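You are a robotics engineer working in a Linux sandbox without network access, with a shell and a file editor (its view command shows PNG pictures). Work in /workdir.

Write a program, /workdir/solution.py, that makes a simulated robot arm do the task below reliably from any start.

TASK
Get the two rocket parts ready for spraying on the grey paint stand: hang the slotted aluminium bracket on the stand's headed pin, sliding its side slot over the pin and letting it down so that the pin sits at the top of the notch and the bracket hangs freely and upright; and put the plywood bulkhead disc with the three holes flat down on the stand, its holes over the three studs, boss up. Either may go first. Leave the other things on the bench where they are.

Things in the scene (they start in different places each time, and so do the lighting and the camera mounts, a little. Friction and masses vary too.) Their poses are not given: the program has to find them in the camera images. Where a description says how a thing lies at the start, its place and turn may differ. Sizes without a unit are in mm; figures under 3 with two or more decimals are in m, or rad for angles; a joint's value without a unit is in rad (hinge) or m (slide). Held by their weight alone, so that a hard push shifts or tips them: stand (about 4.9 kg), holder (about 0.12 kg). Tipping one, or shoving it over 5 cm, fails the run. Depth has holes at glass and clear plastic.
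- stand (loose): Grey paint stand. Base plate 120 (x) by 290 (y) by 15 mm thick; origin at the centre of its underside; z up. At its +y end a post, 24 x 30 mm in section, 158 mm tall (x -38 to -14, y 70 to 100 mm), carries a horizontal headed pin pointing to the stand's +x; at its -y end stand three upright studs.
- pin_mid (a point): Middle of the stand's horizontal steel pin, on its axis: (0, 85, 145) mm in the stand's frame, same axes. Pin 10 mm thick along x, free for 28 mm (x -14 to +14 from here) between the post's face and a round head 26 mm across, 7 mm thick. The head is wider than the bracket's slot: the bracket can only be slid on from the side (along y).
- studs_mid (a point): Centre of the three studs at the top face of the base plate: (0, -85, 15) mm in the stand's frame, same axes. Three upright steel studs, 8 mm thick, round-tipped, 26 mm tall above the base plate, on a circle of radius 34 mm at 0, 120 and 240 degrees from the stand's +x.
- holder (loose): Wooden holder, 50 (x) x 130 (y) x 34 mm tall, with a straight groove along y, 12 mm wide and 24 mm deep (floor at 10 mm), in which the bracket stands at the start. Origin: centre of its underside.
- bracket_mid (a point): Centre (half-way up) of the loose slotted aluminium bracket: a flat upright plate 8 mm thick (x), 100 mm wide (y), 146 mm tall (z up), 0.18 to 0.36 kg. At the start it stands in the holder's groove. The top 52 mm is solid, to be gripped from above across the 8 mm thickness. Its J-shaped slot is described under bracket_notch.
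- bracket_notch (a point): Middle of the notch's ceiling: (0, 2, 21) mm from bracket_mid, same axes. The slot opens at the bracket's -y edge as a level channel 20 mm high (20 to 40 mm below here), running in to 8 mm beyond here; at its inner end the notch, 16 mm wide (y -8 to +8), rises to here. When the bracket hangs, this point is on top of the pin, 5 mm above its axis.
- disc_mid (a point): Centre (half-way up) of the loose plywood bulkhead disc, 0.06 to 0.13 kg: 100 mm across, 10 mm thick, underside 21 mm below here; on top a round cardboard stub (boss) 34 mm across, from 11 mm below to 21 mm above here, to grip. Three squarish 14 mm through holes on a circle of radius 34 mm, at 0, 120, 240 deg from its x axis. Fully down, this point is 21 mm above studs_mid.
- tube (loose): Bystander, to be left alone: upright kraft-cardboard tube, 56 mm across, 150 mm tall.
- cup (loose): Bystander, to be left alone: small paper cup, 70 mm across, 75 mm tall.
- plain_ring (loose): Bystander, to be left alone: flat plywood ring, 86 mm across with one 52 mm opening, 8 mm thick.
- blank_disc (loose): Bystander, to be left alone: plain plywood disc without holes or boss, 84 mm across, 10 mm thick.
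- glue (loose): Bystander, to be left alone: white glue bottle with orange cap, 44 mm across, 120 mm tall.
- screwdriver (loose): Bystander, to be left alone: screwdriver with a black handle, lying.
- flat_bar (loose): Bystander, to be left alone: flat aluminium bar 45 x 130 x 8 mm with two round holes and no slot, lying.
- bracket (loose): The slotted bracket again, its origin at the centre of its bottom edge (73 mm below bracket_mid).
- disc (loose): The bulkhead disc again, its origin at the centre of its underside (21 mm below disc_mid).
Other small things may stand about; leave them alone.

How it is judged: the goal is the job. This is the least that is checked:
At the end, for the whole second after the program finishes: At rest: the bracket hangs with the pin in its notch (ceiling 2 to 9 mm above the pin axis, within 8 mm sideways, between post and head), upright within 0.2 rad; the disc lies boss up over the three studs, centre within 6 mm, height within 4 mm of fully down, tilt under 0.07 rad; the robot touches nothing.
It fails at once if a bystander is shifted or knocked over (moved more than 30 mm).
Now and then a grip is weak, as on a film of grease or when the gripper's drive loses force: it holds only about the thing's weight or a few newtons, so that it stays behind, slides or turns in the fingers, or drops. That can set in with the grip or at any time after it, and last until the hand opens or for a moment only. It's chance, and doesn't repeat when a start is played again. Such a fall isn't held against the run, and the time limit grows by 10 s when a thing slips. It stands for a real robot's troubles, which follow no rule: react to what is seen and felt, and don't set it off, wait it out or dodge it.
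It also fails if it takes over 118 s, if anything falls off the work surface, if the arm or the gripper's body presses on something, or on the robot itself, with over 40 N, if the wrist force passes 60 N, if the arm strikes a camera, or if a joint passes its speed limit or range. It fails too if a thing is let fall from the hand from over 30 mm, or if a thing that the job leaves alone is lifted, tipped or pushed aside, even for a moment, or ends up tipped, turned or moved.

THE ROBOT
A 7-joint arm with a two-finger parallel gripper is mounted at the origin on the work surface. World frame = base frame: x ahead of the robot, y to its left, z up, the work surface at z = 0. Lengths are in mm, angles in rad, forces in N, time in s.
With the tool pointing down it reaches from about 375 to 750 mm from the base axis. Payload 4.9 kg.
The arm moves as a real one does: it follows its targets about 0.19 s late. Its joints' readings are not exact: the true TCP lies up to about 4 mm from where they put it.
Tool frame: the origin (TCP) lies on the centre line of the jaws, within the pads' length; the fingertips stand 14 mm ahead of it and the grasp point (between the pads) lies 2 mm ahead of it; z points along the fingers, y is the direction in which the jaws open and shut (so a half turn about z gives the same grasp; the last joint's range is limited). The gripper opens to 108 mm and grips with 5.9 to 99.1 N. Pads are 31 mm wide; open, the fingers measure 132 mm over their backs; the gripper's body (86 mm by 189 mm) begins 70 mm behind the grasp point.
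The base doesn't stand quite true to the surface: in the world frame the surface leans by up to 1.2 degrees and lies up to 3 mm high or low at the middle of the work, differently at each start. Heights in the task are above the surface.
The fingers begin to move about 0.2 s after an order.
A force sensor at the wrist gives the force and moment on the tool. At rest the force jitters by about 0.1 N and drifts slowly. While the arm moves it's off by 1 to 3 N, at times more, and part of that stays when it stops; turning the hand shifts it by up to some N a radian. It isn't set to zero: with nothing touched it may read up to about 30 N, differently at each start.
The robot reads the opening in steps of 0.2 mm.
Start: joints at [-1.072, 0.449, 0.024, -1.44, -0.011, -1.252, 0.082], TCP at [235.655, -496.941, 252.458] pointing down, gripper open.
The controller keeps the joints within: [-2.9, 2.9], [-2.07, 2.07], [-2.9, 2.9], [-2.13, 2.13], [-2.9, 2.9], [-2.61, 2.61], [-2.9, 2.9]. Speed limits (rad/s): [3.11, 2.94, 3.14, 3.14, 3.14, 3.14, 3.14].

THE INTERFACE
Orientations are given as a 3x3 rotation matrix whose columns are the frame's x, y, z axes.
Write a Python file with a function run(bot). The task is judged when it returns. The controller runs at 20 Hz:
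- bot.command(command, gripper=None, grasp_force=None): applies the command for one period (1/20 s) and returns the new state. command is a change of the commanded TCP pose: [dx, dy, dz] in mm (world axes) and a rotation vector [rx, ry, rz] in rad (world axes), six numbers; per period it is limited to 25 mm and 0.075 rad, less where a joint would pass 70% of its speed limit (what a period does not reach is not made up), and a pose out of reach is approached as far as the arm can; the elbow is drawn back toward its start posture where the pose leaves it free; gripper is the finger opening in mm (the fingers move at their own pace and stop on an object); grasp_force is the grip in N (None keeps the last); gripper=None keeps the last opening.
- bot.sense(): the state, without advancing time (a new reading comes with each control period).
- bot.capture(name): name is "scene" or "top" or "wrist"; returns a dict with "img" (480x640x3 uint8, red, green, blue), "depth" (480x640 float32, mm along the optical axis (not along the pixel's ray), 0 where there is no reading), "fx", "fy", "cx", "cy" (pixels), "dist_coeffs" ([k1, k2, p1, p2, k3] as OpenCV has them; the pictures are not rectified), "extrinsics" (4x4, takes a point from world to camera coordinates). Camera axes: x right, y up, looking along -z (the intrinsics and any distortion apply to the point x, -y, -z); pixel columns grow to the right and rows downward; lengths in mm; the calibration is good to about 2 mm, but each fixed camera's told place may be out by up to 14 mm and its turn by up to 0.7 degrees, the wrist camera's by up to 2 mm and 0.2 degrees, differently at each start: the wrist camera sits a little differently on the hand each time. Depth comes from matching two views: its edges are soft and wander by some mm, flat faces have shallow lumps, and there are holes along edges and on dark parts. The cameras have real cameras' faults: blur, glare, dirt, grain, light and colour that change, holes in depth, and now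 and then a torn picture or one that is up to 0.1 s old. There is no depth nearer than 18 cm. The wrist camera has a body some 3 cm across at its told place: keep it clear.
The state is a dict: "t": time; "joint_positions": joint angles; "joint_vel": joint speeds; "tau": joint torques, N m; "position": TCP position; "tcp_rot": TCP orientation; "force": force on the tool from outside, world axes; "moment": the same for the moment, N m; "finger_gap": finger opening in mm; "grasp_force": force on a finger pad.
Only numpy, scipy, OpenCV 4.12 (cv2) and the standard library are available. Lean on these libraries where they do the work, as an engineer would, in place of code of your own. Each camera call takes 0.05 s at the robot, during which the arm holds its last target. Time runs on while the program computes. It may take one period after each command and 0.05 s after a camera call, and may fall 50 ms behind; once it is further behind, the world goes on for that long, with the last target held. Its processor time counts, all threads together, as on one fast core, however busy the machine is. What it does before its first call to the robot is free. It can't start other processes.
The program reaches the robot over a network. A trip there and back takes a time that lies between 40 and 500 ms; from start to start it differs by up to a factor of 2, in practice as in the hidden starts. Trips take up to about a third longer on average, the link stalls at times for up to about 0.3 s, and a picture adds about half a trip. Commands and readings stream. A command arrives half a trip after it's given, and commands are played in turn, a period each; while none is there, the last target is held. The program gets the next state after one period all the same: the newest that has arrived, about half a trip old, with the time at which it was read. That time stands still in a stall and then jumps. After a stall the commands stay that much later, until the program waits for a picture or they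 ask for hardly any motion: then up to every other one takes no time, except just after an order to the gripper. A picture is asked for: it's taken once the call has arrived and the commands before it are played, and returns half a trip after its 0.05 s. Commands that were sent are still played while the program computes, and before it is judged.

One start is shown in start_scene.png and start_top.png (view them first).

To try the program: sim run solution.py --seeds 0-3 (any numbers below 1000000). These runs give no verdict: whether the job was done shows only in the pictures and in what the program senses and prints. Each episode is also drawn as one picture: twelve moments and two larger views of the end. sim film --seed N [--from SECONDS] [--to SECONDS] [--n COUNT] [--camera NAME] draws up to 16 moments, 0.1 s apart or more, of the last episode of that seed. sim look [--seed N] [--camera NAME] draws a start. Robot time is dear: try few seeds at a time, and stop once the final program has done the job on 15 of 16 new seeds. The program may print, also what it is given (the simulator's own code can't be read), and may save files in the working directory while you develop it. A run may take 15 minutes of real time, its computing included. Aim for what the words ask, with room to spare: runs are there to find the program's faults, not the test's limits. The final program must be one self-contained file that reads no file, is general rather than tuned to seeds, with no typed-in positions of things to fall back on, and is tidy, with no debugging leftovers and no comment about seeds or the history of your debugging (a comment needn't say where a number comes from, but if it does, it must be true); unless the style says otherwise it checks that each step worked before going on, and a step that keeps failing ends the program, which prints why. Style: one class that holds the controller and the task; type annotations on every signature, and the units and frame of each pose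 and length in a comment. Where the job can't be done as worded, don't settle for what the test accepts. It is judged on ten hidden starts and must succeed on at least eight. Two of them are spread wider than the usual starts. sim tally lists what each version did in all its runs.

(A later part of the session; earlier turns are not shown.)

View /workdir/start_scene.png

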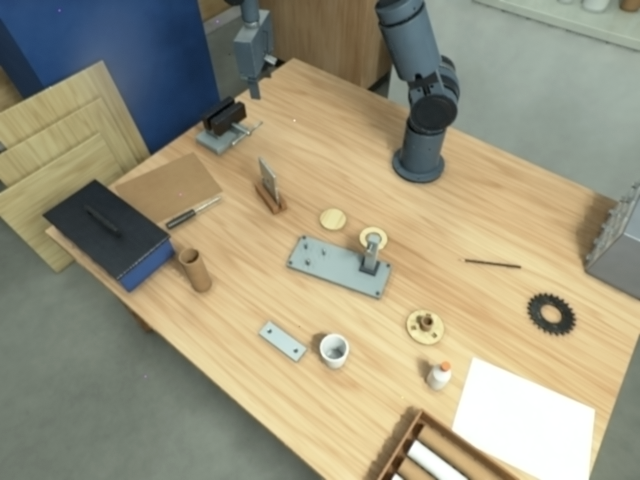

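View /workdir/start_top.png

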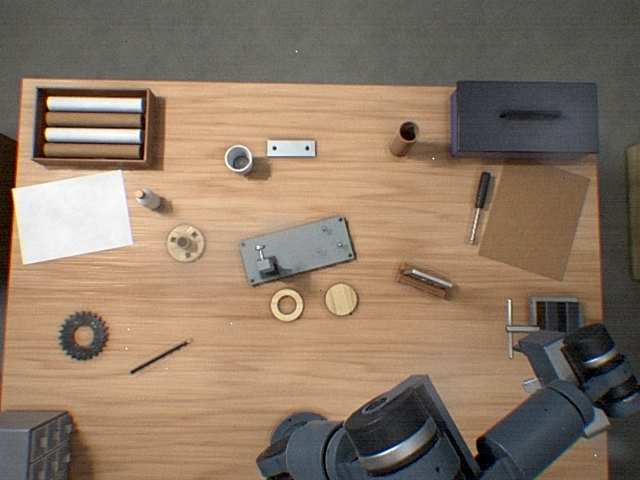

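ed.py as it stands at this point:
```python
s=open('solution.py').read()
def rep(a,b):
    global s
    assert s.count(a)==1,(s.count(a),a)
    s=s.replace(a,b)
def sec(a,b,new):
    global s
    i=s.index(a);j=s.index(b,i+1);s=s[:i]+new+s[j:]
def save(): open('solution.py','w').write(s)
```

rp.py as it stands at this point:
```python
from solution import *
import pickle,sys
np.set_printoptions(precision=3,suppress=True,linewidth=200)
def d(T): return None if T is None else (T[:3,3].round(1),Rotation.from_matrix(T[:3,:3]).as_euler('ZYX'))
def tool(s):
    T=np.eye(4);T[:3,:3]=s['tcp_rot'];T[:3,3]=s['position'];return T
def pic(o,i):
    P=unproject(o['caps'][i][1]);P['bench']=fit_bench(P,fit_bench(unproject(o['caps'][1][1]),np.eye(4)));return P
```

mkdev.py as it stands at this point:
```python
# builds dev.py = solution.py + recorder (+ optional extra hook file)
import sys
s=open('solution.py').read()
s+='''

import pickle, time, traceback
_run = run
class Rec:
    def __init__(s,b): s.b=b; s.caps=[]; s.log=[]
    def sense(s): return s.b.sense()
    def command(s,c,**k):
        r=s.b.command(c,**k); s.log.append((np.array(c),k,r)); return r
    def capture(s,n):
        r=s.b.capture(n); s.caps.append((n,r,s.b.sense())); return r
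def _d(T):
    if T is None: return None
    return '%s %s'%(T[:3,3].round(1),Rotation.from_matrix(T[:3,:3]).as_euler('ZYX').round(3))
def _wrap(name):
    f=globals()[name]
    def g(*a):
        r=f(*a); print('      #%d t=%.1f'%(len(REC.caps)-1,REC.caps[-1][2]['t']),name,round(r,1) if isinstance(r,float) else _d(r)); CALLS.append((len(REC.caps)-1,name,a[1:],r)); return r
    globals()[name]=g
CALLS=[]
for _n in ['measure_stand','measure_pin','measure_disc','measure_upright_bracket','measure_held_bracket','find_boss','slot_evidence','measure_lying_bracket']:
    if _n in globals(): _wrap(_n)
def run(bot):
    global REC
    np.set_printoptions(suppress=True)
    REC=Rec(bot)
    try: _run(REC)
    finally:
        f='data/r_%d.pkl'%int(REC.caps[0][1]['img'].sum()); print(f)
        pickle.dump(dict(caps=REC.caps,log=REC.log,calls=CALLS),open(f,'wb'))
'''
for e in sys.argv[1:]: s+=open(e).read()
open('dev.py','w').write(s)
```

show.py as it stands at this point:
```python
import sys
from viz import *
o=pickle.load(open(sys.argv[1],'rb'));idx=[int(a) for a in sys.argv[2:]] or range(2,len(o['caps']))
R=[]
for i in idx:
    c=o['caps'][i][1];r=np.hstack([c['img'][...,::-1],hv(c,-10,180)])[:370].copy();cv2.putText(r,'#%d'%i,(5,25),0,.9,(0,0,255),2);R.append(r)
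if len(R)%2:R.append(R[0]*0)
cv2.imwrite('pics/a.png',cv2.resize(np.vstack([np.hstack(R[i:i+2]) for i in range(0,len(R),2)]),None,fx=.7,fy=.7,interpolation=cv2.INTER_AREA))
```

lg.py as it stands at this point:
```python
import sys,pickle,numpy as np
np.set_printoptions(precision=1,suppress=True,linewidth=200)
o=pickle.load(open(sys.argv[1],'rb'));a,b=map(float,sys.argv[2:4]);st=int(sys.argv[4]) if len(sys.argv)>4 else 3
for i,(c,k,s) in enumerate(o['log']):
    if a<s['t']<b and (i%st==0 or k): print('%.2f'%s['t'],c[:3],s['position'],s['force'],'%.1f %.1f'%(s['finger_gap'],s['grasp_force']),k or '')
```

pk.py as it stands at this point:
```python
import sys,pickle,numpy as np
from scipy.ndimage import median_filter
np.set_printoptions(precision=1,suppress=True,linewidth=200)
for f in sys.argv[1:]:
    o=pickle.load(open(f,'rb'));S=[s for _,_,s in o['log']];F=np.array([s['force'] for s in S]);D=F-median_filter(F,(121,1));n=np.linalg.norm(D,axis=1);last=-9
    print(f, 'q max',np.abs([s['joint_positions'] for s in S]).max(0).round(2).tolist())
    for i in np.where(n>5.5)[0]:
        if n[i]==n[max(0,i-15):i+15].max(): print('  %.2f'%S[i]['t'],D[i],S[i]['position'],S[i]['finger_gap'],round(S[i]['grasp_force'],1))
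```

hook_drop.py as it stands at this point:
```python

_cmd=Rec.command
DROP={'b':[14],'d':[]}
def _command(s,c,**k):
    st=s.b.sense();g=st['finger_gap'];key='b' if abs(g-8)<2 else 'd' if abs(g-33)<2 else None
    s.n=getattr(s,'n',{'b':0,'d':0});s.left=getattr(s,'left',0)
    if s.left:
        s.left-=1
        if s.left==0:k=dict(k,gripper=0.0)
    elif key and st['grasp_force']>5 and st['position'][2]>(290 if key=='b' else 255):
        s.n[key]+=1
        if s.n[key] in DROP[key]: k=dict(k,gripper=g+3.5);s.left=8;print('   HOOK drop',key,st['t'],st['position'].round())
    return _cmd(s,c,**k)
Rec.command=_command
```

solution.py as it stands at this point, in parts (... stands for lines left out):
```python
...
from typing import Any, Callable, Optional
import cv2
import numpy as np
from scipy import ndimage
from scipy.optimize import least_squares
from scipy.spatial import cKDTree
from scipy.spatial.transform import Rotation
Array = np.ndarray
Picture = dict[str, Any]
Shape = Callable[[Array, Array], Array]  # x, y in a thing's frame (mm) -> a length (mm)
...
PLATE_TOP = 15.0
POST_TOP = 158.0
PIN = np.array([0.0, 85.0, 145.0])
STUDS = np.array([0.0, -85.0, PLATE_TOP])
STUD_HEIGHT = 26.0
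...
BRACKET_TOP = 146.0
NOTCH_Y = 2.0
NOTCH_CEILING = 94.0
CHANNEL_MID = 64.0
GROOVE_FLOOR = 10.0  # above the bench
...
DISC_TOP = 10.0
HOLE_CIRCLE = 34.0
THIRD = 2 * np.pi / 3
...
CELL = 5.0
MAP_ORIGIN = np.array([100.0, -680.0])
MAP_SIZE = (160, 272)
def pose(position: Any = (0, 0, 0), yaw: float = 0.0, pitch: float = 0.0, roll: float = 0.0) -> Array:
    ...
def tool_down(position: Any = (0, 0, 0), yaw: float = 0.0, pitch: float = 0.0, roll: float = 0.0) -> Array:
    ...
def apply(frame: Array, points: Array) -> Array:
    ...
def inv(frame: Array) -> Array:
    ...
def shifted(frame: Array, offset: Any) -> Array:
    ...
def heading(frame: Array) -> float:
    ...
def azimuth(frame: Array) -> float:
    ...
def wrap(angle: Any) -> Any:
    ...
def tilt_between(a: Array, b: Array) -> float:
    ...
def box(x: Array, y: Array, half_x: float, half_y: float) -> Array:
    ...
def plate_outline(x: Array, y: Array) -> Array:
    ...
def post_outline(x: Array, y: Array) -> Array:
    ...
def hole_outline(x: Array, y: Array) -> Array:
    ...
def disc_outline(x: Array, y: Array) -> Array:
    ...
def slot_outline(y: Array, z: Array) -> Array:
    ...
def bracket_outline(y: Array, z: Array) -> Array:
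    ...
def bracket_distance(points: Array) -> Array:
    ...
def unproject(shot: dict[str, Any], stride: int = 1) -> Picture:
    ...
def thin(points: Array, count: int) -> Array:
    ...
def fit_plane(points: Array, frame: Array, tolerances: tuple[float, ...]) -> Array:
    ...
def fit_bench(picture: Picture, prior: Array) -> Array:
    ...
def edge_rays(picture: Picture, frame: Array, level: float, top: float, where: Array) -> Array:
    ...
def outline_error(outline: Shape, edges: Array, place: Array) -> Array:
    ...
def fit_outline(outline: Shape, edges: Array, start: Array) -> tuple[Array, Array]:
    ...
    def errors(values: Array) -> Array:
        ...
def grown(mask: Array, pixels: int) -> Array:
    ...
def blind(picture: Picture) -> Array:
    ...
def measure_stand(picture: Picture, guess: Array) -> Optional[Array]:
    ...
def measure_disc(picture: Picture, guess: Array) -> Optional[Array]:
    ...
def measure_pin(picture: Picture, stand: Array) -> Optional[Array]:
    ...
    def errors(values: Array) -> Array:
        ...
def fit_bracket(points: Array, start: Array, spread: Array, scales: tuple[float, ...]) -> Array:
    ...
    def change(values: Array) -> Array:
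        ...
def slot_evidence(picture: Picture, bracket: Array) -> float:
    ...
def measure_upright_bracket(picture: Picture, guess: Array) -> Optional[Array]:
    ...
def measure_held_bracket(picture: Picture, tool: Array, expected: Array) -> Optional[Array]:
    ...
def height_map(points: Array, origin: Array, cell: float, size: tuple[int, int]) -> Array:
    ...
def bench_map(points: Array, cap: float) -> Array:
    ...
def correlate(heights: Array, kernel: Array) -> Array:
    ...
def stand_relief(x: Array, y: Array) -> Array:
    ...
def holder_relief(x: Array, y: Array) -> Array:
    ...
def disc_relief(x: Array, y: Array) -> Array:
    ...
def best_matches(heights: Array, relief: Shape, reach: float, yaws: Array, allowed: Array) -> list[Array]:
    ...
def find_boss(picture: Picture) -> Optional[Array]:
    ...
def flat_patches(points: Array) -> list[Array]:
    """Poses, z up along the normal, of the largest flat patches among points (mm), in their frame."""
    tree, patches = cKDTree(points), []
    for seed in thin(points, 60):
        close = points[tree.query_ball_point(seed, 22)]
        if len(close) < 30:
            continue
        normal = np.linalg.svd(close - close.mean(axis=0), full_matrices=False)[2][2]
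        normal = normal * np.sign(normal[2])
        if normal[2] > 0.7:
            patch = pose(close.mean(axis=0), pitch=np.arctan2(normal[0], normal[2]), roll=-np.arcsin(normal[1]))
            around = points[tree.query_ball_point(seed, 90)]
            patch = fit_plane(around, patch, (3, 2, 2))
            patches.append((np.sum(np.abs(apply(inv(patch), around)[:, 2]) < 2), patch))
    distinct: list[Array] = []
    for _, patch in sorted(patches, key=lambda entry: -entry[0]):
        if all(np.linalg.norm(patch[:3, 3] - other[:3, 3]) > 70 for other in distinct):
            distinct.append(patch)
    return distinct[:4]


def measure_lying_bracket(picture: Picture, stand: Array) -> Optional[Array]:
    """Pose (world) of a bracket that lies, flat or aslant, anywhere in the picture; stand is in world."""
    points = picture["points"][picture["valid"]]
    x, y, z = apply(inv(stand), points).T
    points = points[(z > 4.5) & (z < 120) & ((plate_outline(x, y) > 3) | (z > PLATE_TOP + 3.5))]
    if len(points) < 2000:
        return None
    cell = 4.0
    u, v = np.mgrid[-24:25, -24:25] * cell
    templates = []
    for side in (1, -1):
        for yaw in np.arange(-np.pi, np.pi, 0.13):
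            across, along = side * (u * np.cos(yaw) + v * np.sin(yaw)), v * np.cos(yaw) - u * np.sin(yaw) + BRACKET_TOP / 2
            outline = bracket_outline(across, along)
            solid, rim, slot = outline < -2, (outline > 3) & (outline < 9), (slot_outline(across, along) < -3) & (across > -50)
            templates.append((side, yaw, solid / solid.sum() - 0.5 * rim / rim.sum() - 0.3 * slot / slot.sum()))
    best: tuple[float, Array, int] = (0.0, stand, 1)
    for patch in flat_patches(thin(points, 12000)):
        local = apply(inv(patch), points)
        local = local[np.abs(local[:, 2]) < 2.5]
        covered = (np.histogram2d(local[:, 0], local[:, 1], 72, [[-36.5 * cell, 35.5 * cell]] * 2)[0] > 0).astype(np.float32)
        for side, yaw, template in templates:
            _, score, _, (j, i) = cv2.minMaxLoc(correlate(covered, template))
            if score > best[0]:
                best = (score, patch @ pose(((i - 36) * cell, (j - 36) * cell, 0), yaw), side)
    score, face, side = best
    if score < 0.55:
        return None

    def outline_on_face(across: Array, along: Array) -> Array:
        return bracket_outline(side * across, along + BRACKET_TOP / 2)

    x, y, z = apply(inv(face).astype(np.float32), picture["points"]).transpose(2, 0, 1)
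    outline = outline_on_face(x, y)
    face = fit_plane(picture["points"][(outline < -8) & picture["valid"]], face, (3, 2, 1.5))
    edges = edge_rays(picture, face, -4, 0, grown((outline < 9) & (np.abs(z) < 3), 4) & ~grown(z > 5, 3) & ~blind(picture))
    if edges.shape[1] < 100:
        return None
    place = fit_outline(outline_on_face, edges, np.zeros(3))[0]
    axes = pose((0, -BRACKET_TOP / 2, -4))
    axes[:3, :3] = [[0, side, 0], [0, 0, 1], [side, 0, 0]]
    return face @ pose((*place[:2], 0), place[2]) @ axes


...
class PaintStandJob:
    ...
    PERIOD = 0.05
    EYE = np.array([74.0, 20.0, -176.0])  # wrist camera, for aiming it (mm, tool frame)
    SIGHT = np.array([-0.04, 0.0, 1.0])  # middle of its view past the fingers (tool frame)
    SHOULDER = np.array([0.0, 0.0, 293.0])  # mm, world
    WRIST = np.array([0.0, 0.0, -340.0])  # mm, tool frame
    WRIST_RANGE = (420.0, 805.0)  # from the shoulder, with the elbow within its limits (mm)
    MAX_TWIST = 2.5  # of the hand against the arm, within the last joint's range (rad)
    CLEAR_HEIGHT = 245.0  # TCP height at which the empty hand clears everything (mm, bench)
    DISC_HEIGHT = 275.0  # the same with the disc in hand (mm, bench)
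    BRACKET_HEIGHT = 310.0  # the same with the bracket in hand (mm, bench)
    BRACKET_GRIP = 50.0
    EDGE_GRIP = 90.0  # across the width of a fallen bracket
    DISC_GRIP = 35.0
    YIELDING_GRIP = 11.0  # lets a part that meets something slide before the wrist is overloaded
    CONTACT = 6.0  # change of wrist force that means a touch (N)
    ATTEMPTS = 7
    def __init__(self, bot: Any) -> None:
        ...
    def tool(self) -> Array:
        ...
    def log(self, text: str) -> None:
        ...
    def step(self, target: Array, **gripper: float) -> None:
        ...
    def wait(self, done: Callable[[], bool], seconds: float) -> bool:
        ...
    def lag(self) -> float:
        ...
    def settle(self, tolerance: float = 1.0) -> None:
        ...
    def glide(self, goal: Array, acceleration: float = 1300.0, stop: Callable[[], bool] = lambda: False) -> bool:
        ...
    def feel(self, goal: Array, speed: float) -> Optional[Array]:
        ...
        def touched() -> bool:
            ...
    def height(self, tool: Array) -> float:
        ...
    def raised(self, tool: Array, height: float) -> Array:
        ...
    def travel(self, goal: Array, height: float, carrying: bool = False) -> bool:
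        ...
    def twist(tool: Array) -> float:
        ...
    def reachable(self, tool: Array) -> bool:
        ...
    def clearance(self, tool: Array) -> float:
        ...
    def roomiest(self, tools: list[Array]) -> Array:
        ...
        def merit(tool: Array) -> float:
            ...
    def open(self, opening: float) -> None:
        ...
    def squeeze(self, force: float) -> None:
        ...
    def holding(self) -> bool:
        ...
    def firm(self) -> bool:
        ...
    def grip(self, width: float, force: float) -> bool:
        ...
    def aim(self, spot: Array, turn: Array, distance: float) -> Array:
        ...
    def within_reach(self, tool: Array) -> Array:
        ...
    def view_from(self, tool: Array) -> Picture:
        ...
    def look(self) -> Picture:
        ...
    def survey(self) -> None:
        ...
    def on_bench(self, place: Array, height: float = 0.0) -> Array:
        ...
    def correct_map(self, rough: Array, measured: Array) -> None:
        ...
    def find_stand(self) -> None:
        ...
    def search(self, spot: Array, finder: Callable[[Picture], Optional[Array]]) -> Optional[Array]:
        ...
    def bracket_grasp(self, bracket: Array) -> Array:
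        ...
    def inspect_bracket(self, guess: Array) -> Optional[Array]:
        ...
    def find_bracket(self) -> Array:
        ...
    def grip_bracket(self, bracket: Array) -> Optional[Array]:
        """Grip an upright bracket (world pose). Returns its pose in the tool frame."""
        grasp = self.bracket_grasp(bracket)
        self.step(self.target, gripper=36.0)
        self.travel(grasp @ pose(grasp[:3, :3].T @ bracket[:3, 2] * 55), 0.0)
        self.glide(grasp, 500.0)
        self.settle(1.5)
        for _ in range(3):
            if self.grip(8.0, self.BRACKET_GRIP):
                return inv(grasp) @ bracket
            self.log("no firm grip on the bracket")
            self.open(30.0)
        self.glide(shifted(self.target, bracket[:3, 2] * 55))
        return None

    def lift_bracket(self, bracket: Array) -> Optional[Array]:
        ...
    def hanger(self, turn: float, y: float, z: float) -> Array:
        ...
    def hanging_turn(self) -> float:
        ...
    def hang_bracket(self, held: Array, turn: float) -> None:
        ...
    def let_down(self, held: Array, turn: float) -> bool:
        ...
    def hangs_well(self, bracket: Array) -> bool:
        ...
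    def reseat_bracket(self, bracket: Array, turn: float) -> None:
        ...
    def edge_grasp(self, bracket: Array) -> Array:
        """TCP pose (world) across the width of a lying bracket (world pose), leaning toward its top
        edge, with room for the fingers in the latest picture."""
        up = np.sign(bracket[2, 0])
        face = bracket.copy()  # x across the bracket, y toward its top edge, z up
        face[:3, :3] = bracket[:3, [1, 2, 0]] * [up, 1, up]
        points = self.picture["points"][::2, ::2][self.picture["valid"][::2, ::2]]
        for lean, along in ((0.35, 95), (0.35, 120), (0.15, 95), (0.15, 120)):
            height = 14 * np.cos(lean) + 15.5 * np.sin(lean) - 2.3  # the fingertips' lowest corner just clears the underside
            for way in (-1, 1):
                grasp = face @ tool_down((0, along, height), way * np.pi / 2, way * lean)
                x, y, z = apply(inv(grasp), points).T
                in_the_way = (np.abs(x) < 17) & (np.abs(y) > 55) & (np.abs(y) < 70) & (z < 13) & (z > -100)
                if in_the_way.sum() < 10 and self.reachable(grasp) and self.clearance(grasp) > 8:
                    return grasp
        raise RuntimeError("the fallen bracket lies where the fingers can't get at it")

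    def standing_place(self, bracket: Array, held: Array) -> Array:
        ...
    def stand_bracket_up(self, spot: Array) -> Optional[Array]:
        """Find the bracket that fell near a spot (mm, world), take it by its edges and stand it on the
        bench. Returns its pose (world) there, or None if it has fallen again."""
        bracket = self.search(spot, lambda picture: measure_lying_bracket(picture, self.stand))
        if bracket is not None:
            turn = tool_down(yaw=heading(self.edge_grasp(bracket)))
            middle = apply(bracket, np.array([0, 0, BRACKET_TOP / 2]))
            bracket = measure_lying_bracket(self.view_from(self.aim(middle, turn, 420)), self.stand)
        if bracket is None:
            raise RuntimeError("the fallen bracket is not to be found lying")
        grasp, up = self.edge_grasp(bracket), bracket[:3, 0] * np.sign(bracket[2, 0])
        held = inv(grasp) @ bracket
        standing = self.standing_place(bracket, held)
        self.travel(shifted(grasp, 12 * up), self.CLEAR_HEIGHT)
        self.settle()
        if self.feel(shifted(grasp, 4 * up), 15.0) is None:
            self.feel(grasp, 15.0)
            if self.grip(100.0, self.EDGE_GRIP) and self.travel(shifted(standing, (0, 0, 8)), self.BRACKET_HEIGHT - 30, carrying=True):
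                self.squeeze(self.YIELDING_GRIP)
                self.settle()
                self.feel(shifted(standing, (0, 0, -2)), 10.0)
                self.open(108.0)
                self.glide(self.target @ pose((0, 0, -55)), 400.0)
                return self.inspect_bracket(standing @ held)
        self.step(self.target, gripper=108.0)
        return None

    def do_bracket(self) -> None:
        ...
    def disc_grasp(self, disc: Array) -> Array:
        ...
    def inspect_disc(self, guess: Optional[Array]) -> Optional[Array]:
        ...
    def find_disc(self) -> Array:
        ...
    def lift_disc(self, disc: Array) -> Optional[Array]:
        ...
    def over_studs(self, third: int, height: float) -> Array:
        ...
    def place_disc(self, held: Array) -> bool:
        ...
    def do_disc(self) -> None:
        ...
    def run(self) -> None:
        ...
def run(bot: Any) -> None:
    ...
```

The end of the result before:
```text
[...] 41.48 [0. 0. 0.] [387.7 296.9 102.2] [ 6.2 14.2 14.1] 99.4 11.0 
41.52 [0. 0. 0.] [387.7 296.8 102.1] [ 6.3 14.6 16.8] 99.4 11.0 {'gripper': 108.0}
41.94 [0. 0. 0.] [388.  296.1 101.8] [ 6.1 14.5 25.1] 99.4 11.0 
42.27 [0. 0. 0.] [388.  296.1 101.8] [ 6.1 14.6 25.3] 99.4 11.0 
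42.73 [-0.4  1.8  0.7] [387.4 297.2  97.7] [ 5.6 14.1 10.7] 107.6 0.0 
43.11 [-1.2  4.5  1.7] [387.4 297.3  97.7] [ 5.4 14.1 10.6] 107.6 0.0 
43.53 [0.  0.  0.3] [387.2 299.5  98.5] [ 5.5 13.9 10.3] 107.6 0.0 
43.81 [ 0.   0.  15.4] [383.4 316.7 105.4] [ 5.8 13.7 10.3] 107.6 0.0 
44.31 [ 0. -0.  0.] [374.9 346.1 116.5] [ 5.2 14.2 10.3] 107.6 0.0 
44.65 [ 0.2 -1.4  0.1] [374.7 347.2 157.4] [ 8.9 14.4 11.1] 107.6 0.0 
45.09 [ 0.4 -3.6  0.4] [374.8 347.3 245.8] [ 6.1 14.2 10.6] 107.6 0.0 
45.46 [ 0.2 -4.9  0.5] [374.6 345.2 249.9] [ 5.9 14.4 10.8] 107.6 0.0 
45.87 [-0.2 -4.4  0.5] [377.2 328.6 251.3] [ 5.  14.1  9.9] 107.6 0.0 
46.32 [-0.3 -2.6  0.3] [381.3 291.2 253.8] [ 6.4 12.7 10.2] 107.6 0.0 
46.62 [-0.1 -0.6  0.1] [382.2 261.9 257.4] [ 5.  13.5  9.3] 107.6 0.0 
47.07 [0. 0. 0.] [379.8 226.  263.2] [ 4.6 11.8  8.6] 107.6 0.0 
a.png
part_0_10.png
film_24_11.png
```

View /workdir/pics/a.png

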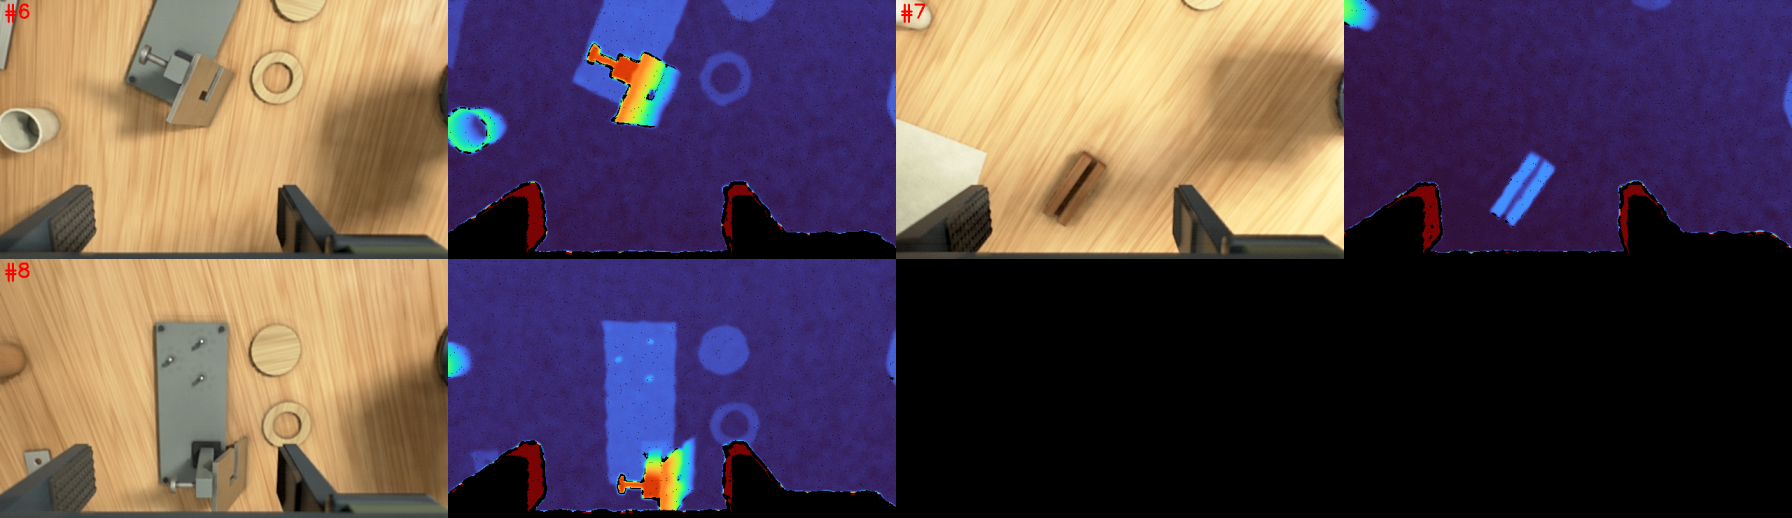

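```bash
cd /workdir; cp data/r_73634291.pkl data/lean0.pkl; python3 - <<'E'
from ed import *
rep("if normal[2] > 0.7:","if normal[2] > 0.12:")
rep("points = points[(z > 4.5) & (z < 120) & ((plate_outline(x, y) > 3) | (z > PLATE_TOP + 3.5))]",
    "on_stand = ((plate_outline(x, y) < 3) & (z < PLATE_TOP + 3.5)) | (post_outline(x, y) < 2)\n    points = points[(z > 4.5) & (z < 170) & ~on_stand]")
rep("lies, flat or aslant, anywhere","lies or leans anywhere")
sec("        for lean, along in ((0.35","        raise RuntimeError(\"the fallen bracket lies",'''        slope = float(np.arcsin(face[2, 1]))
        tries = [(0.35, 95.0), (0.35, 120.0), (0.15, 95.0), (0.15, 120.0)]  # lean from the face's normal (rad), place along it (mm)
        if slope > 0.4:
            tries = [(slope + extra, along) for along in (120.0, 132.0) for extra in (0.0, -0.25, 0.25)] + tries
        for lean, along in tries:
            # On the bench, the fingertips' lowest corner just clears the plane of the underside.
            height = 0.0 if slope > 0.4 else 14 * np.cos(lean) + 15.5 * np.sin(lean) - 2.3
            for way in (-1, 1):
                grasp = face @ tool_down((0, along, height), way * np.pi / 2, way * lean)
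                x, y, z = apply(inv(grasp), points).T
                in_the_way = (np.abs(x) < 17) & (np.abs(y) > 55) & (np.abs(y) < 70) & (z < 13) & (z > -100)
                if in_the_way.sum() < 10 and self.reachable(grasp) and self.clearance(grasp) > 8:
                    return grasp
''')
rep('''            turn = tool_down(yaw=heading(self.edge_grasp(bracket)))
''','''            turn = tool_down(yaw=azimuth(bracket) + self.twist(self.edge_grasp(bracket)))
            normal = bracket[:3, 0] * np.sign(bracket[2, 0])
            turn[:3, :3] = Rotation.from_rotvec(0.25 * np.cross([0, 0, 1], normal)).as_matrix() @ turn[:3, :3]
''')
rep('''        grasp, up = self.edge_grasp(bracket), bracket[:3, 0] * np.sign(bracket[2, 0])
''','''        grasp = self.edge_grasp(bracket)
''')
rep('''        self.travel(shifted(grasp, 12 * up), self.CLEAR_HEIGHT)
        self.settle()
        if self.feel(shifted(grasp, 4 * up), 15.0) is None:
            self.feel(grasp, 15.0)
            if self.grip(100.0, self.EDGE_GRIP) and''','''        back = -grasp[:3, 2]
        self.travel(shifted(grasp, 55 * back), self.CLEAR_HEIGHT)
        self.glide(shifted(grasp, (12 if self.height(grasp) < 45 else 45) * back), 500.0)
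        self.settle()
        if self.feel(shifted(grasp, 4 * back), 20.0) is None:
            self.feel(grasp, 15.0)
            if self.grip(98.5, self.EDGE_GRIP) and''')
save()
E
python3 -c "
from rp import *
import time,glob
cv2.setNumThreads(1)
o=pickle.load(open('data/lean0.pkl','rb'))
for i in range(2,9):
  P=pic(o,i);t=time.process_time();B=measure_lying_bracket(P,pose((521.1,-43.2,-4.4),-.278,-.004,-.007));print(i,time.process_time()-t,d(B))
"; sed -i "s/DROP={'b':\[14\],'d':\[\]}/DROP={'b':[14],'d':[20]}/" hook_drop.py; python3 mkdev.py hook_drop.py; sim run dev.py --seeds 11
```

```text
2 0.669773092 None
3 0.696059274 (array([357. , 432.7,   1. ]), array([-0.022, -0.004, -0.013]))
4 0.6103318739999999 None
5 0.669655434 (array([463.1,  69.4,  -0.7]), array([-0.373,  0.305,  0.041]))
6 0.6697202630000003 (array([455. ,  83.7,  -2.1]), array([-0.279,  0.393, -0.02 ]))
7 0.6074392519999998 None
8 0.6474720510000003 (array([455.8,  82.8,   0.3]), array([-0.289,  0.391, -0.014]))
seed 11: ran (33.93 s, 1.67 s of it while the program computed)
  peaks (forces smoothed over 0.04 s; joint_speed as a share of its limit): {'wrist_N': 3.87, 'joint_speed': 0.24}
  printed:
          #2 t=6.0 measure_stand [521.2 -43.   -4.4] [-0.278 -0.004 -0.007]
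          #2 t=6.0 measure_pin [521.4 -43.5  -4.4] [-0.278 -0.004 -0.007]
          #3 t=10.2 measure_upright_bracket [359.5 429.5   1.1] [-0.017 -0.01  -0.01 ]
          #3 t=10.2 slot_evidence 10.3
          #3 t=10.2 slot_evidence 0.0
          #4 t=19.6 measure_held_bracket [ 40.4   0.  122.3] [-1.571 -0.     2.8  ]
       HOOK drop b 21.775 [382. 398. 302.]
      23.8 s  the bracket has fallen
          #6 t=26.0 measure_lying_bracket None
          #7 t=28.6 measure_lying_bracket None
          #8 t=31.9 measure_lying_bracket [462.2 -26.7  20.9] [-0.276  1.115  1.571]
      31.9 s  giving up: the fallen bracket lies where the fingers can't get at it
    data/r_73634291.pkl
seed 11 drawn, picture: /workdir/pics/film_25_11.png
1 run
```

```bash
cd /workdir; cp data/r_73634291.pkl data/lean1.pkl; python3 show.py data/r_73634291.pkl 3 4 6 8; python3 lg.py data/r_73634291.pkl 6 20 6;python3 -c "
from rp import *
for f in ['lean0','lean1']:
  o=pickle.load(open(f'data/{f}.pkl','rb'));s=o['caps'][3][2];print(d(tool(s)),s['joint_positions'],s['joint_vel'],d(inv(tool(s))@inv(o['caps'][3][1]['extrinsics'])))
  print([d(a[0]) for i,n,a,r in o['calls'] if i==3][0])
"
```

View /workdir/pics/a.png

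```text
6.27 [ 0.   0.5 -0. ] [462.9  -5.1 291.9] [-5.9  4.4 -5.2] 107.6 0.0 
6.54 [ 0.1  4.1 -0.3] [462.9  -5.1 291.9] [-5.9  4.4 -5.2] 107.6 0.0 
6.73 [-0.6  9.2 -0.7] [462.9  -5.1 291.9] [-5.8  4.6 -5.1] 107.6 0.0 
7.17 [-3.  13.3 -1.1] [463.    2.1 291.2] [-6.6  5.  -5.2] 107.6 0.0 
7.45 [-6.4 14.7 -1.3] [463.2  19.  289.9] [-6.6  4.2 -5.1] 107.6 0.0 
7.77 [-9.  12.8 -1.2] [460.3  70.5 285.8] [-5.5  2.9 -4.2] 107.6 0.0 
8.02 [-9.   8.8 -1. ] [448.8 132.6 280.8] [-6.   5.7 -5.4] 107.6 0.0 
8.33 [-6.2  4.6 -0.6] [415.1 222.6 272.9] [-5.4  5.1 -5.4] 107.6 0.0 
8.63 [-2.3  1.5 -0.2] [366.9 299.4 265.7] [-6.5  7.2 -3.3] 107.6 0.0 
8.97 [-0.  0. -0.] [306.4 364.9 258.8] [-7.5  7.  -6.4] 107.6 0.0 
9.26 [0. 0. 0.] [265.8 397.6 254.8] [-8.1  7.  -5.6] 107.6 0.0 
10.36 [0. 0. 0.] [244.6 411.6 252.4] [-7.1  7.2 -5. ] 107.6 0.0 {'gripper': 36.0}
10.54 [ 0.1  0.  -0.1] [244.7 411.6 252.4] [-7.1  7.2 -5.3] 107.6 0.0 
10.92 [ 0.4  0.1 -0.3] [244.6 411.6 252.4] [-7.1  7.2 -5.3] 107.6 0.0 
11.08 [ 0.9  0.3 -0.6] [244.6 411.6 252.4] [-7.2  7.1 -5.2] 107.0 0.0 
11.52 [ 1.4  0.4 -0.9] [245.2 412.1 251.9] [-7.2  7.2 -5.4] 53.9 0.0 
11.81 [ 1.8  0.5 -1.1] [247.9 412.7 250.2] [-6.4  6.9 -4.9] 36.1 0.0 
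12.06 [ 2.2  0.5 -1.3] [251.7 414.3 247.5] [-7.6  7.5 -4.9] 36.1 0.0 
12.39 [ 2.4  0.5 -1.4] [260.3 416.8 241.7] [-6.4  6.8 -5.1] 36.1 0.0 
12.72 [ 2.4  0.4 -1.4] [272.  419.9 233.9] [-6.   6.4 -5.9] 36.1 0.0 
13.03 [ 2.3  0.3 -1.3] [283.8 422.5 226.3] [-5.5  5.1 -5.3] 36.1 0.0 
13.31 [ 2.   0.2 -1.1] [296.  425.  218.6] [-4.2  5.9 -5.1] 36.1 0.0 
13.59 [ 1.5  0.2 -0.9] [310.3 427.8 209.8] [-5.6  4.6 -4.7] 36.1 0.0 
13.89 [ 1.   0.1 -0.6] [324.4 430.2 202.1] [-4.3  4.  -5.9] 36.1 0.0 
14.22 [ 0.5  0.  -0.3] [338.4 431.7 194.7] [-6.1  3.9 -6.6] 36.1 0.0 
14.51 [ 0.1  0.  -0.1] [347.3 432.6 189.8] [-6.7  2.6 -5.9] 36.1 0.0 
14.81 [ 0.  -0.  -0.8] [353.3 433.4 186.3] [-7.6  4.6 -5.7] 36.1 0.0 
15.06 [ 0.1 -0.1 -6.4] [356.4 433.4 184.6] [-7.8  3.9 -5.7] 36.1 0.0 
15.38 [ 0.  -0.  -1.8] [357.2 433.7 184.5] [-7.8  3.9 -5.7] 36.1 0.0 
15.70 [0. 0. 0.] [358.  433.5 181.5] [-7.5  3.7 -4.9] 36.1 0.0 
16.02 [0. 0. 0.] [358.  432.9 151.3] [-6.3  3.7 -5.2] 36.1 0.0 
16.32 [0. 0. 0.] [358.1 432.7 131. ] [-7.3  3.6 -5.7] 36.1 0.0 
16.42 [0. 0. 0.] [358.2 432.9 130.1] [-7.8  4.2 -5.7] 36.1 0.0 {'gripper': 0.0, 'grasp_force': 50.0}
16.56 [0. 0. 0.] [358.1 432.8 129.3] [-7.7  3.6 -5.9] 36.1 0.0 
16.91 [0. 0. 0.] [358.2 432.8 129.5] [-7.7  3.8 -5.7] 36.1 0.0 
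17.17 [0. 0. 0.] [358.2 432.8 129.5] [-7.7  3.6 -5.7] 36.1 0.0 
17.52 [0. 0. 0.] [358.2 432.8 129.5] [-6.9  4.2 -6.8] 7.9 50.0 
17.78 [-0.1  0.1  5.2] [358.3 432.8 129.5] [-7.6  3.7 -5.7] 7.9 50.0 
18.04 [-0.   0.   4.2] [358.2 432.8 129.5] [-7.6  3.7 -5.8] 7.9 50.0 
18.42 [0. 0. 0.] [358.2 432.6 129.9] [-7.4  3.5 -8.8] 7.9 50.0 
19.71 [0.  0.  1.2] [357.8 433.4 184.5] [-7.6  3.6 -8.5] 7.9 50.0 
19.94 [ 0.   0.  11.5] [357.8 433.4 184.6] [-7.4  3.6 -8.5] 7.9 50.0 
(array([264.8, 473.9, 251.8]), array([-0.9  , -0.132, -2.727])) [ 1.277  0.248  0.079 -1.896 -0.527 -0.814  2.555] [ 0.016  0.004 -0.014  0.002  0.008  0.003 -0.005] (array([  74.9,   19.8, -175.7]), array([1.571, 0.001, 2.898]))
(array([356. , 442. ,   0.8]), array([ 0.079, -0.004, -0.015]))
(array([244.5, 411.7, 252.4]), array([1.429, 0.13 , 2.637])) [ 1.222  0.306  0.298 -1.856 -0.618 -1.242  0.332] [ 0.007  0.002 -0.012  0.002  0.003  0.003 -0.003] (array([  74.2,   20.5, -175.3]), array([1.572, 0.001, 2.896]))
(array([351.1, 437.1,   1.6]), array([-0.071, -0.008, -0.012]))
```

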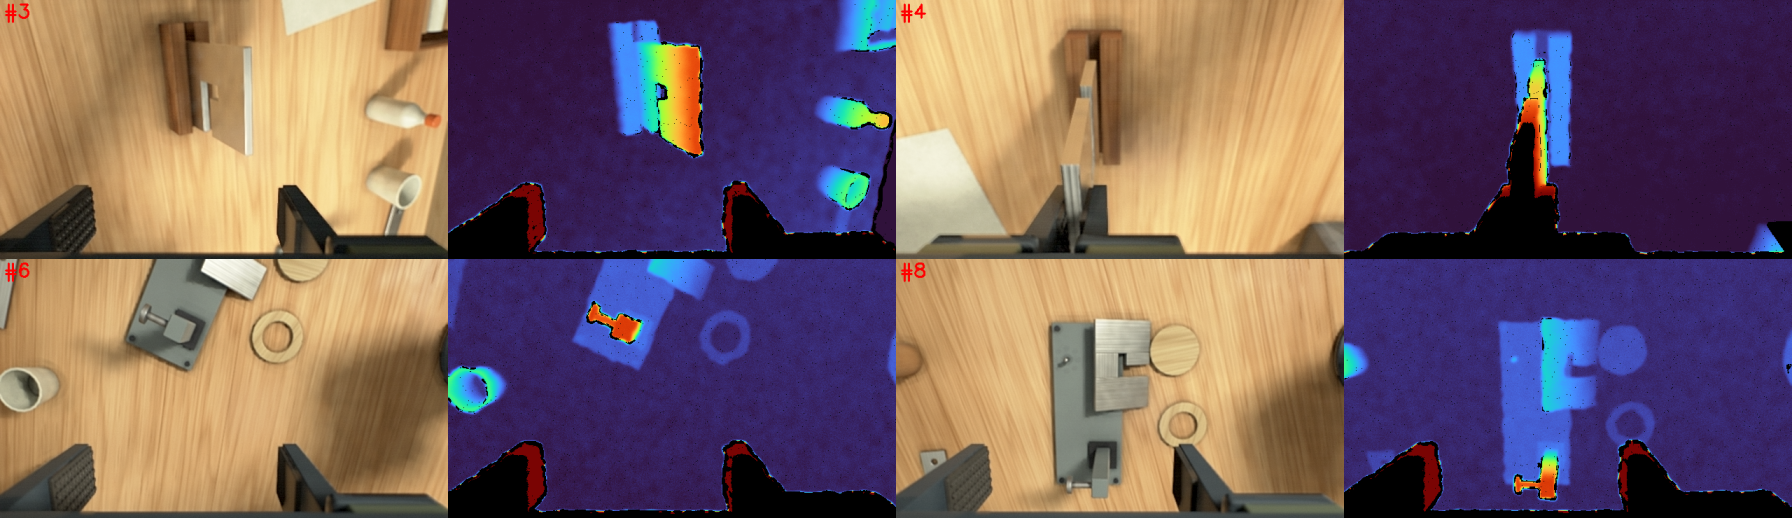

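```bash
cd /workdir; python3 - <<'E'
from ed import *
rep("self.travel(grasp @ pose(grasp[:3, :3].T @ bracket[:3, 2] * 55), 0.0)","self.travel(shifted(grasp, bracket[:3, 2] * 45), self.CLEAR_HEIGHT - 30)")
save()
E
cat > hook_b.py <<'E'

J=PaintStandJob;N={}
def once(k): N[k]=N.get(k,0)+1; return N[k]==1
J.bracket_grasp=lambda s,b: b@tool_down((0,NOTCH_Y,BRACKET_TOP-18),np.pi/2,pitch=.35)
_mh=measure_held_bracket
def measure_held_bracket(*a):
    r=_mh(*a);N['h']=N.get('h',0)+1
    return r@pose((0,0,9)) if N['h']==2 else r
_hw=J.hangs_well
J.hangs_well=lambda s,b:_hw(s,b) and not once('w')
_md=measure_disc
def measure_disc(*a):
    r=_md(*a)
    return r@pose(yaw=.3) if r is not None and r[2,3]>150 and once('d') else r
E
python3 mkdev.py hook_b.py; sim run dev.py --seeds 10; python3 pk.py data/r_84501469.pkl;  sed -i "s/DROP=.*/DROP={'b':[],'d':[25]}/" hook_drop.py; python3 mkdev.py hook_drop.py; sim run dev.py --seeds 9
```

```text
seed 10: ran (124.46 s, 1.27 s of it while the program computed)
  peaks (forces smoothed over 0.04 s; joint_speed as a share of its limit): {'wrist_N': 18.18, 'joint_speed': 0.69}
  printed:
          #2 t=6.5 measure_stand [522.5  50.5   0.8] [-0.203  0.02   0.006]
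          #2 t=6.5 measure_pin [522.7  50.1   0.5] [-0.203  0.02   0.006]
          #4 t=14.1 measure_upright_bracket [ 565.2 -205.7    7.5] [ 0.728 -0.005  0.021]
          #4 t=14.1 slot_evidence 8.3
          #4 t=14.1 slot_evidence -1.3
          #5 t=20.9 measure_held_bracket [ 41.8  -0.  125.2] [ 1.571 -0.    -2.798]
          #6 t=25.1 measure_pin [520.6  48.7   0.2] [-0.203  0.02   0.006]
          #6 t=25.1 measure_held_bracket [ 40.4  -0.  121.5] [ 1.571 -0.    -2.797]
      29.3 s  the bracket met the pin too soon: backing out
          #7 t=33.9 measure_pin [516.   24.2   0.4] [-0.203  0.02   0.006]
          #7 t=33.9 measure_held_bracket [ 41.5  -0.  124.2] [ 1.571 -0.    -2.796]
          #8 t=45.5 measure_upright_bracket [531.3  98.1  57.2] [-0.2    0.019 -0.053]
          #8 t=45.5 slot_evidence 8.2
          #8 t=45.5 slot_evidence -0.4
      45.5 s  the notch's ceiling is at [-1.1 -1.7  5.1] mm from the pin, the bracket's tilt 0.06 rad
          #9 t=58.0 measure_upright_bracket [529.5  90.8  57.9] [-0.204  0.021 -0.148]
          #9 t=58.0 slot_evidence 8.6
          #9 t=58.0 slot_evidence -1.7
      58.0 s  the notch's ceiling is at [-1.3 -0.4  4.7] mm from the pin, the bracket's tilt 0.15 rad
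          #10 t=71.0 measure_upright_bracket [529.6  87.8  58.3] [-0.203  0.014 -0.184]
          #10 t=71.0 slot_evidence 8.5
          #10 t=71.0 slot_evidence -1.5
      71.0 s  the notch's ceiling is at [-1.2  0.   4.5] mm from the pin, the bracket's tilt 0.19 rad
          #11 t=84.1 measure_upright_bracket [529.8  89.9  58. ] [-0.206  0.017 -0.16 ]
          #11 t=84.1 slot_evidence 8.5
          #11 t=84.1 slot_evidence -1.3
      84.1 s  the notch's ceiling is at [-1.2 -0.1  4.6] mm from the pin, the bracket's tilt 0.17 rad
          #12 t=96.8 measure_upright_bracket [530.4  91.3  57.8] [-0.207  0.013 -0.143]
          #12 t=96.8 slot_evidence 8.0
          #12 t=96.8 slot_evidence -1.5
      96.8 s  the notch's ceiling is at [-1.1 -0.2  4.7] mm from the pin, the bracket's tilt 0.15 rad
          #13 t=109.7 measure_upright_bracket [529.3  88.   58.4] [-0.204  0.018 -0.179]
          #13 t=109.7 slot_evidence 8.5
          #13 t=109.7 slot_evidence -1.0
     109.7 s  the notch's ceiling is at [-1.2 -0.3  4.6] mm from the pin, the bracket's tilt 0.18 rad
          #14 t=122.7 measure_upright_bracket [529.7  89.8  57.9] [-0.207  0.017 -0.181]
          #14 t=122.7 slot_evidence 7.7
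          #14 t=122.7 slot_evidence -1.0
     122.7 s  the notch's ceiling is at [-1.2  1.7  4.1] mm from the pin, the bracket's tilt 0.19 rad
     122.7 s  giving up: the bracket can't be hung
    data/r_84501469.pkl
seed 10 drawn, picture: /workdir/pics/film_26_10.png
1 run
data/r_84501469.pkl q max [1.07, 0.76, 0.29, 2.07, 0.6, 1.76, 2.41]
  29.47 [ 1.5 18.2  8.7] [552.9 183.6 201.2] 7.866 50.0
  113.90 [-5.4  0.4  1.7] [536.4 111.7 183.9] 7.866 50.1
seed 9: ran (53.4 s, 1.03 s of it while the program computed)
  peaks (forces smoothed over 0.04 s; joint_speed as a share of its limit): {'wrist_N': 4.19, 'joint_speed': 0.39}
  printed:
          #2 t=5.7 measure_stand None
          #3 t=7.3 measure_stand [631.1   7.6  -4.8] [ 0.173  0.016 -0.003]
          #3 t=7.3 measure_pin [631.8   7.1  -4.4] [ 0.173  0.016 -0.003]
          #4 t=10.7 measure_upright_bracket [576.2 402.9   2.9] [ 0.615  0.018 -0.009]
          #4 t=10.7 slot_evidence 11.0
          #4 t=10.7 slot_evidence -1.5
          #5 t=16.8 measure_held_bracket [ 45.8   0.  119.9] [-1.571 -0.     2.804]
          #6 t=20.6 measure_pin [630.    7.5  -4.2] [ 0.173  0.016 -0.003]
          #6 t=20.6 measure_held_bracket [ 44.4   0.  119.4] [-1.571 -0.     2.811]
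          #7 t=31.6 measure_upright_bracket [615.3  93.5  51.2] [0.17  0.016 0.031]
          #7 t=31.6 slot_evidence 11.3
          #7 t=31.6 slot_evidence -2.2
      31.6 s  the notch's ceiling is at [-0.6  0.9  4.6] mm from the pin, the bracket's tilt 0.03 rad
          #8 t=35.3 find_boss [ 394.4 -273.7    0.5] [-0.     0.021 -0.006]
          #8 t=35.3 measure_disc [ 394.4 -274.6    1.6] [0.929 0.017 0.012]
       HOOK drop d 43.4583 [ 523. -158.  274.]
      45.0 s  the disc has fallen
          #10 t=46.9 find_boss None
          #11 t=49.0 find_boss None
          #12 t=51.8 find_boss None
      51.8 s  giving up: the fallen disc is not to be found boss up
    data/r_99267508.pkl
seed 9 drawn, picture: /workdir/pics/film_27_9.png
1 run
```

```bash
cd /workdir; cp data/r_84501469.pkl data/plain0.pkl; python3 show.py data/r_99267508.pkl 2 10 11 12; cp pics/a.png pics/b.png; cat > ub.py <<'E'
from rp import *
ims=[]
for f,idx in [('data/plain0.pkl',[4,8,9]),('data/lean1.pkl',[3]),('data/lean0.pkl',[3])]:
  o=pickle.load(open(f,'rb'))
  for i,n,a,r in o['calls']:
    if n!='measure_upright_bracket' or i not in idx:continue
    P=pic(o,i);H=measure_upright_bracket(P,*a);print(d(H),apply(inv(H),P['eye']))
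    L=apply(inv(H),P['points'][P['valid']]);L=L[abs(L[:,0])<6]
    yy,zz=np.meshgrid(np.arange(-62,62,1/3),np.arange(160,-15,-1/3));im=np.dstack([(bracket_outline(yy,zz)<0)*110]*3).astype(np.uint8)
    for q in L: cv2.circle(im,(int((q[1]+62)*3),int((160-q[2])*3)),0,(0,255,255) if abs(q[0])>3 else (0,0,255))
    ims.append(im)
cv2.imwrite('pics/a.png',np.hstack(ims))
E
python3 ub.py
```

View /workdir/pics/a.png

View /workdir/pics/b.png

```text
(array([ 565.2, -205.7,    7.5]), array([ 0.728, -0.005,  0.021])) [-114.251   51.912  434.083]
(array([531.3,  98.1,  57.2]), array([-0.2  ,  0.019, -0.053])) [-168.448   53.518  390.867]
(array([529.5,  90.8,  57.9]), array([-0.204,  0.021, -0.148])) [-169.077   23.267  394.675]
(array([359.5, 429.5,   1.1]), array([-0.017, -0.01 , -0.01 ])) [-164.954   78.396  406.099]
(array([357.2, 433.5,   0.5]), array([-0.02 , -0.006, -0.021])) [-124.905  -68.336  412.095]
```

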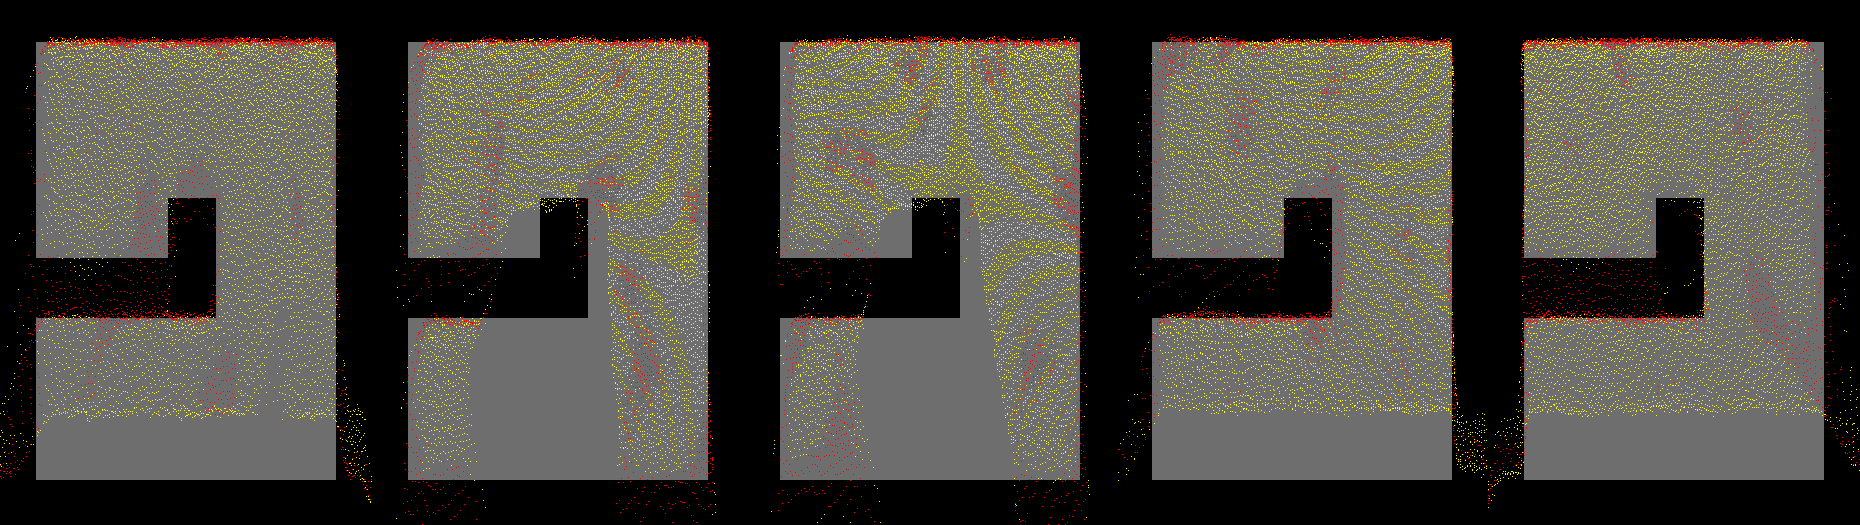

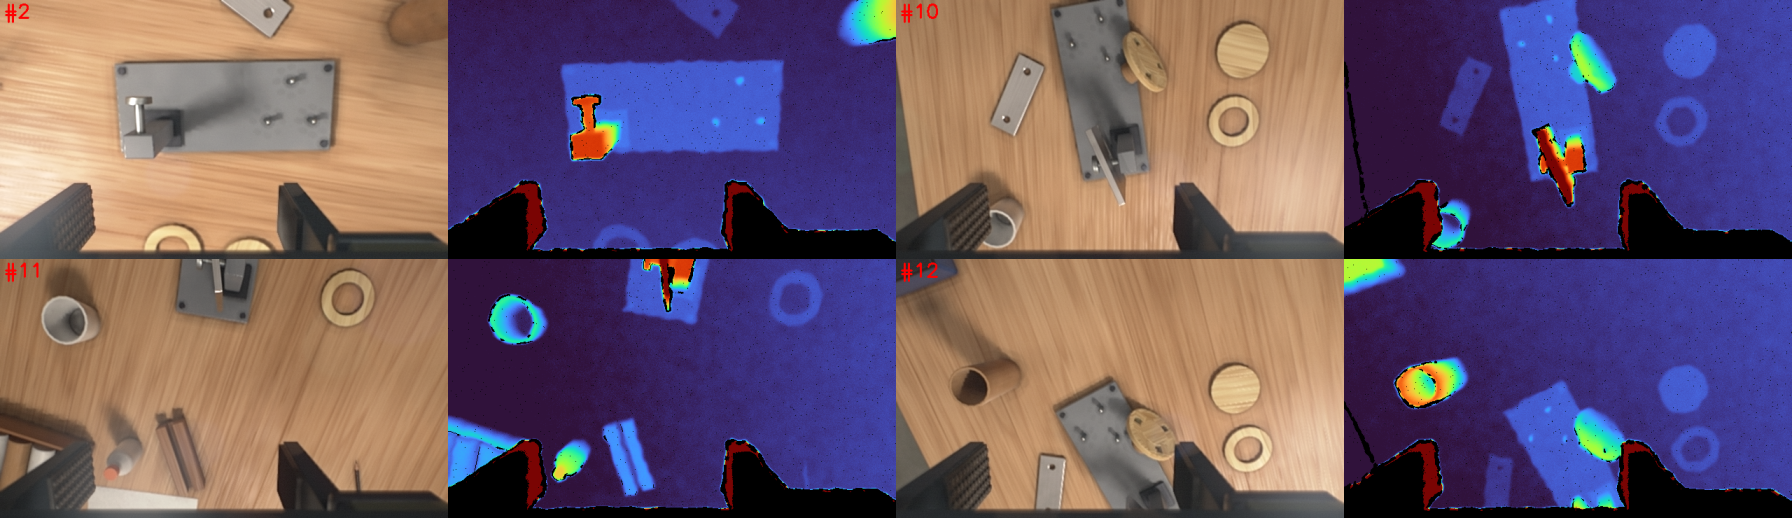

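```bash
cd /workdir; python3 -c "
from rp import *
import solution
o=pickle.load(open('data/r_99267508.pkl','rb'))
g=[a[0] for i,n,a,r in o['calls'] if i==2][0];P=pic(o,2);print(d(g),d(P['bench']),d(pic(o,3)['bench']))
f=solution.fit_outline
def ff(*a):
  r=f(*a);print(r[0],r[1].mean(),len(r[1]));return r
solution.fit_outline=ff
print(d(measure_stand(P,g)));print(d(measure_stand(pic(o,3),g)))
"
```

```text
(array([650. ,  20. ,   5.3]), array([ 0.158,  0.013, -0.007])) (array([-0.1, -0.1,  5.6]), array([-0.   ,  0.016, -0.005])) (array([-0.1, -0.1,  5.4]), array([-0.   ,  0.016, -0.005]))
[-7.459  6.494  0.293] 0.1460415065334358 1301
[  1.316 -13.953  -0.003] 0.24849699398797595 998
None
[-20.441  -8.79    0.015] 0.6020671834625323 1161
[-0.03  -0.484 -0.001] 0.9700973574408901 1438
(array([631. ,   7.6,  -4.8]), array([ 0.173,  0.017, -0.003]))
```

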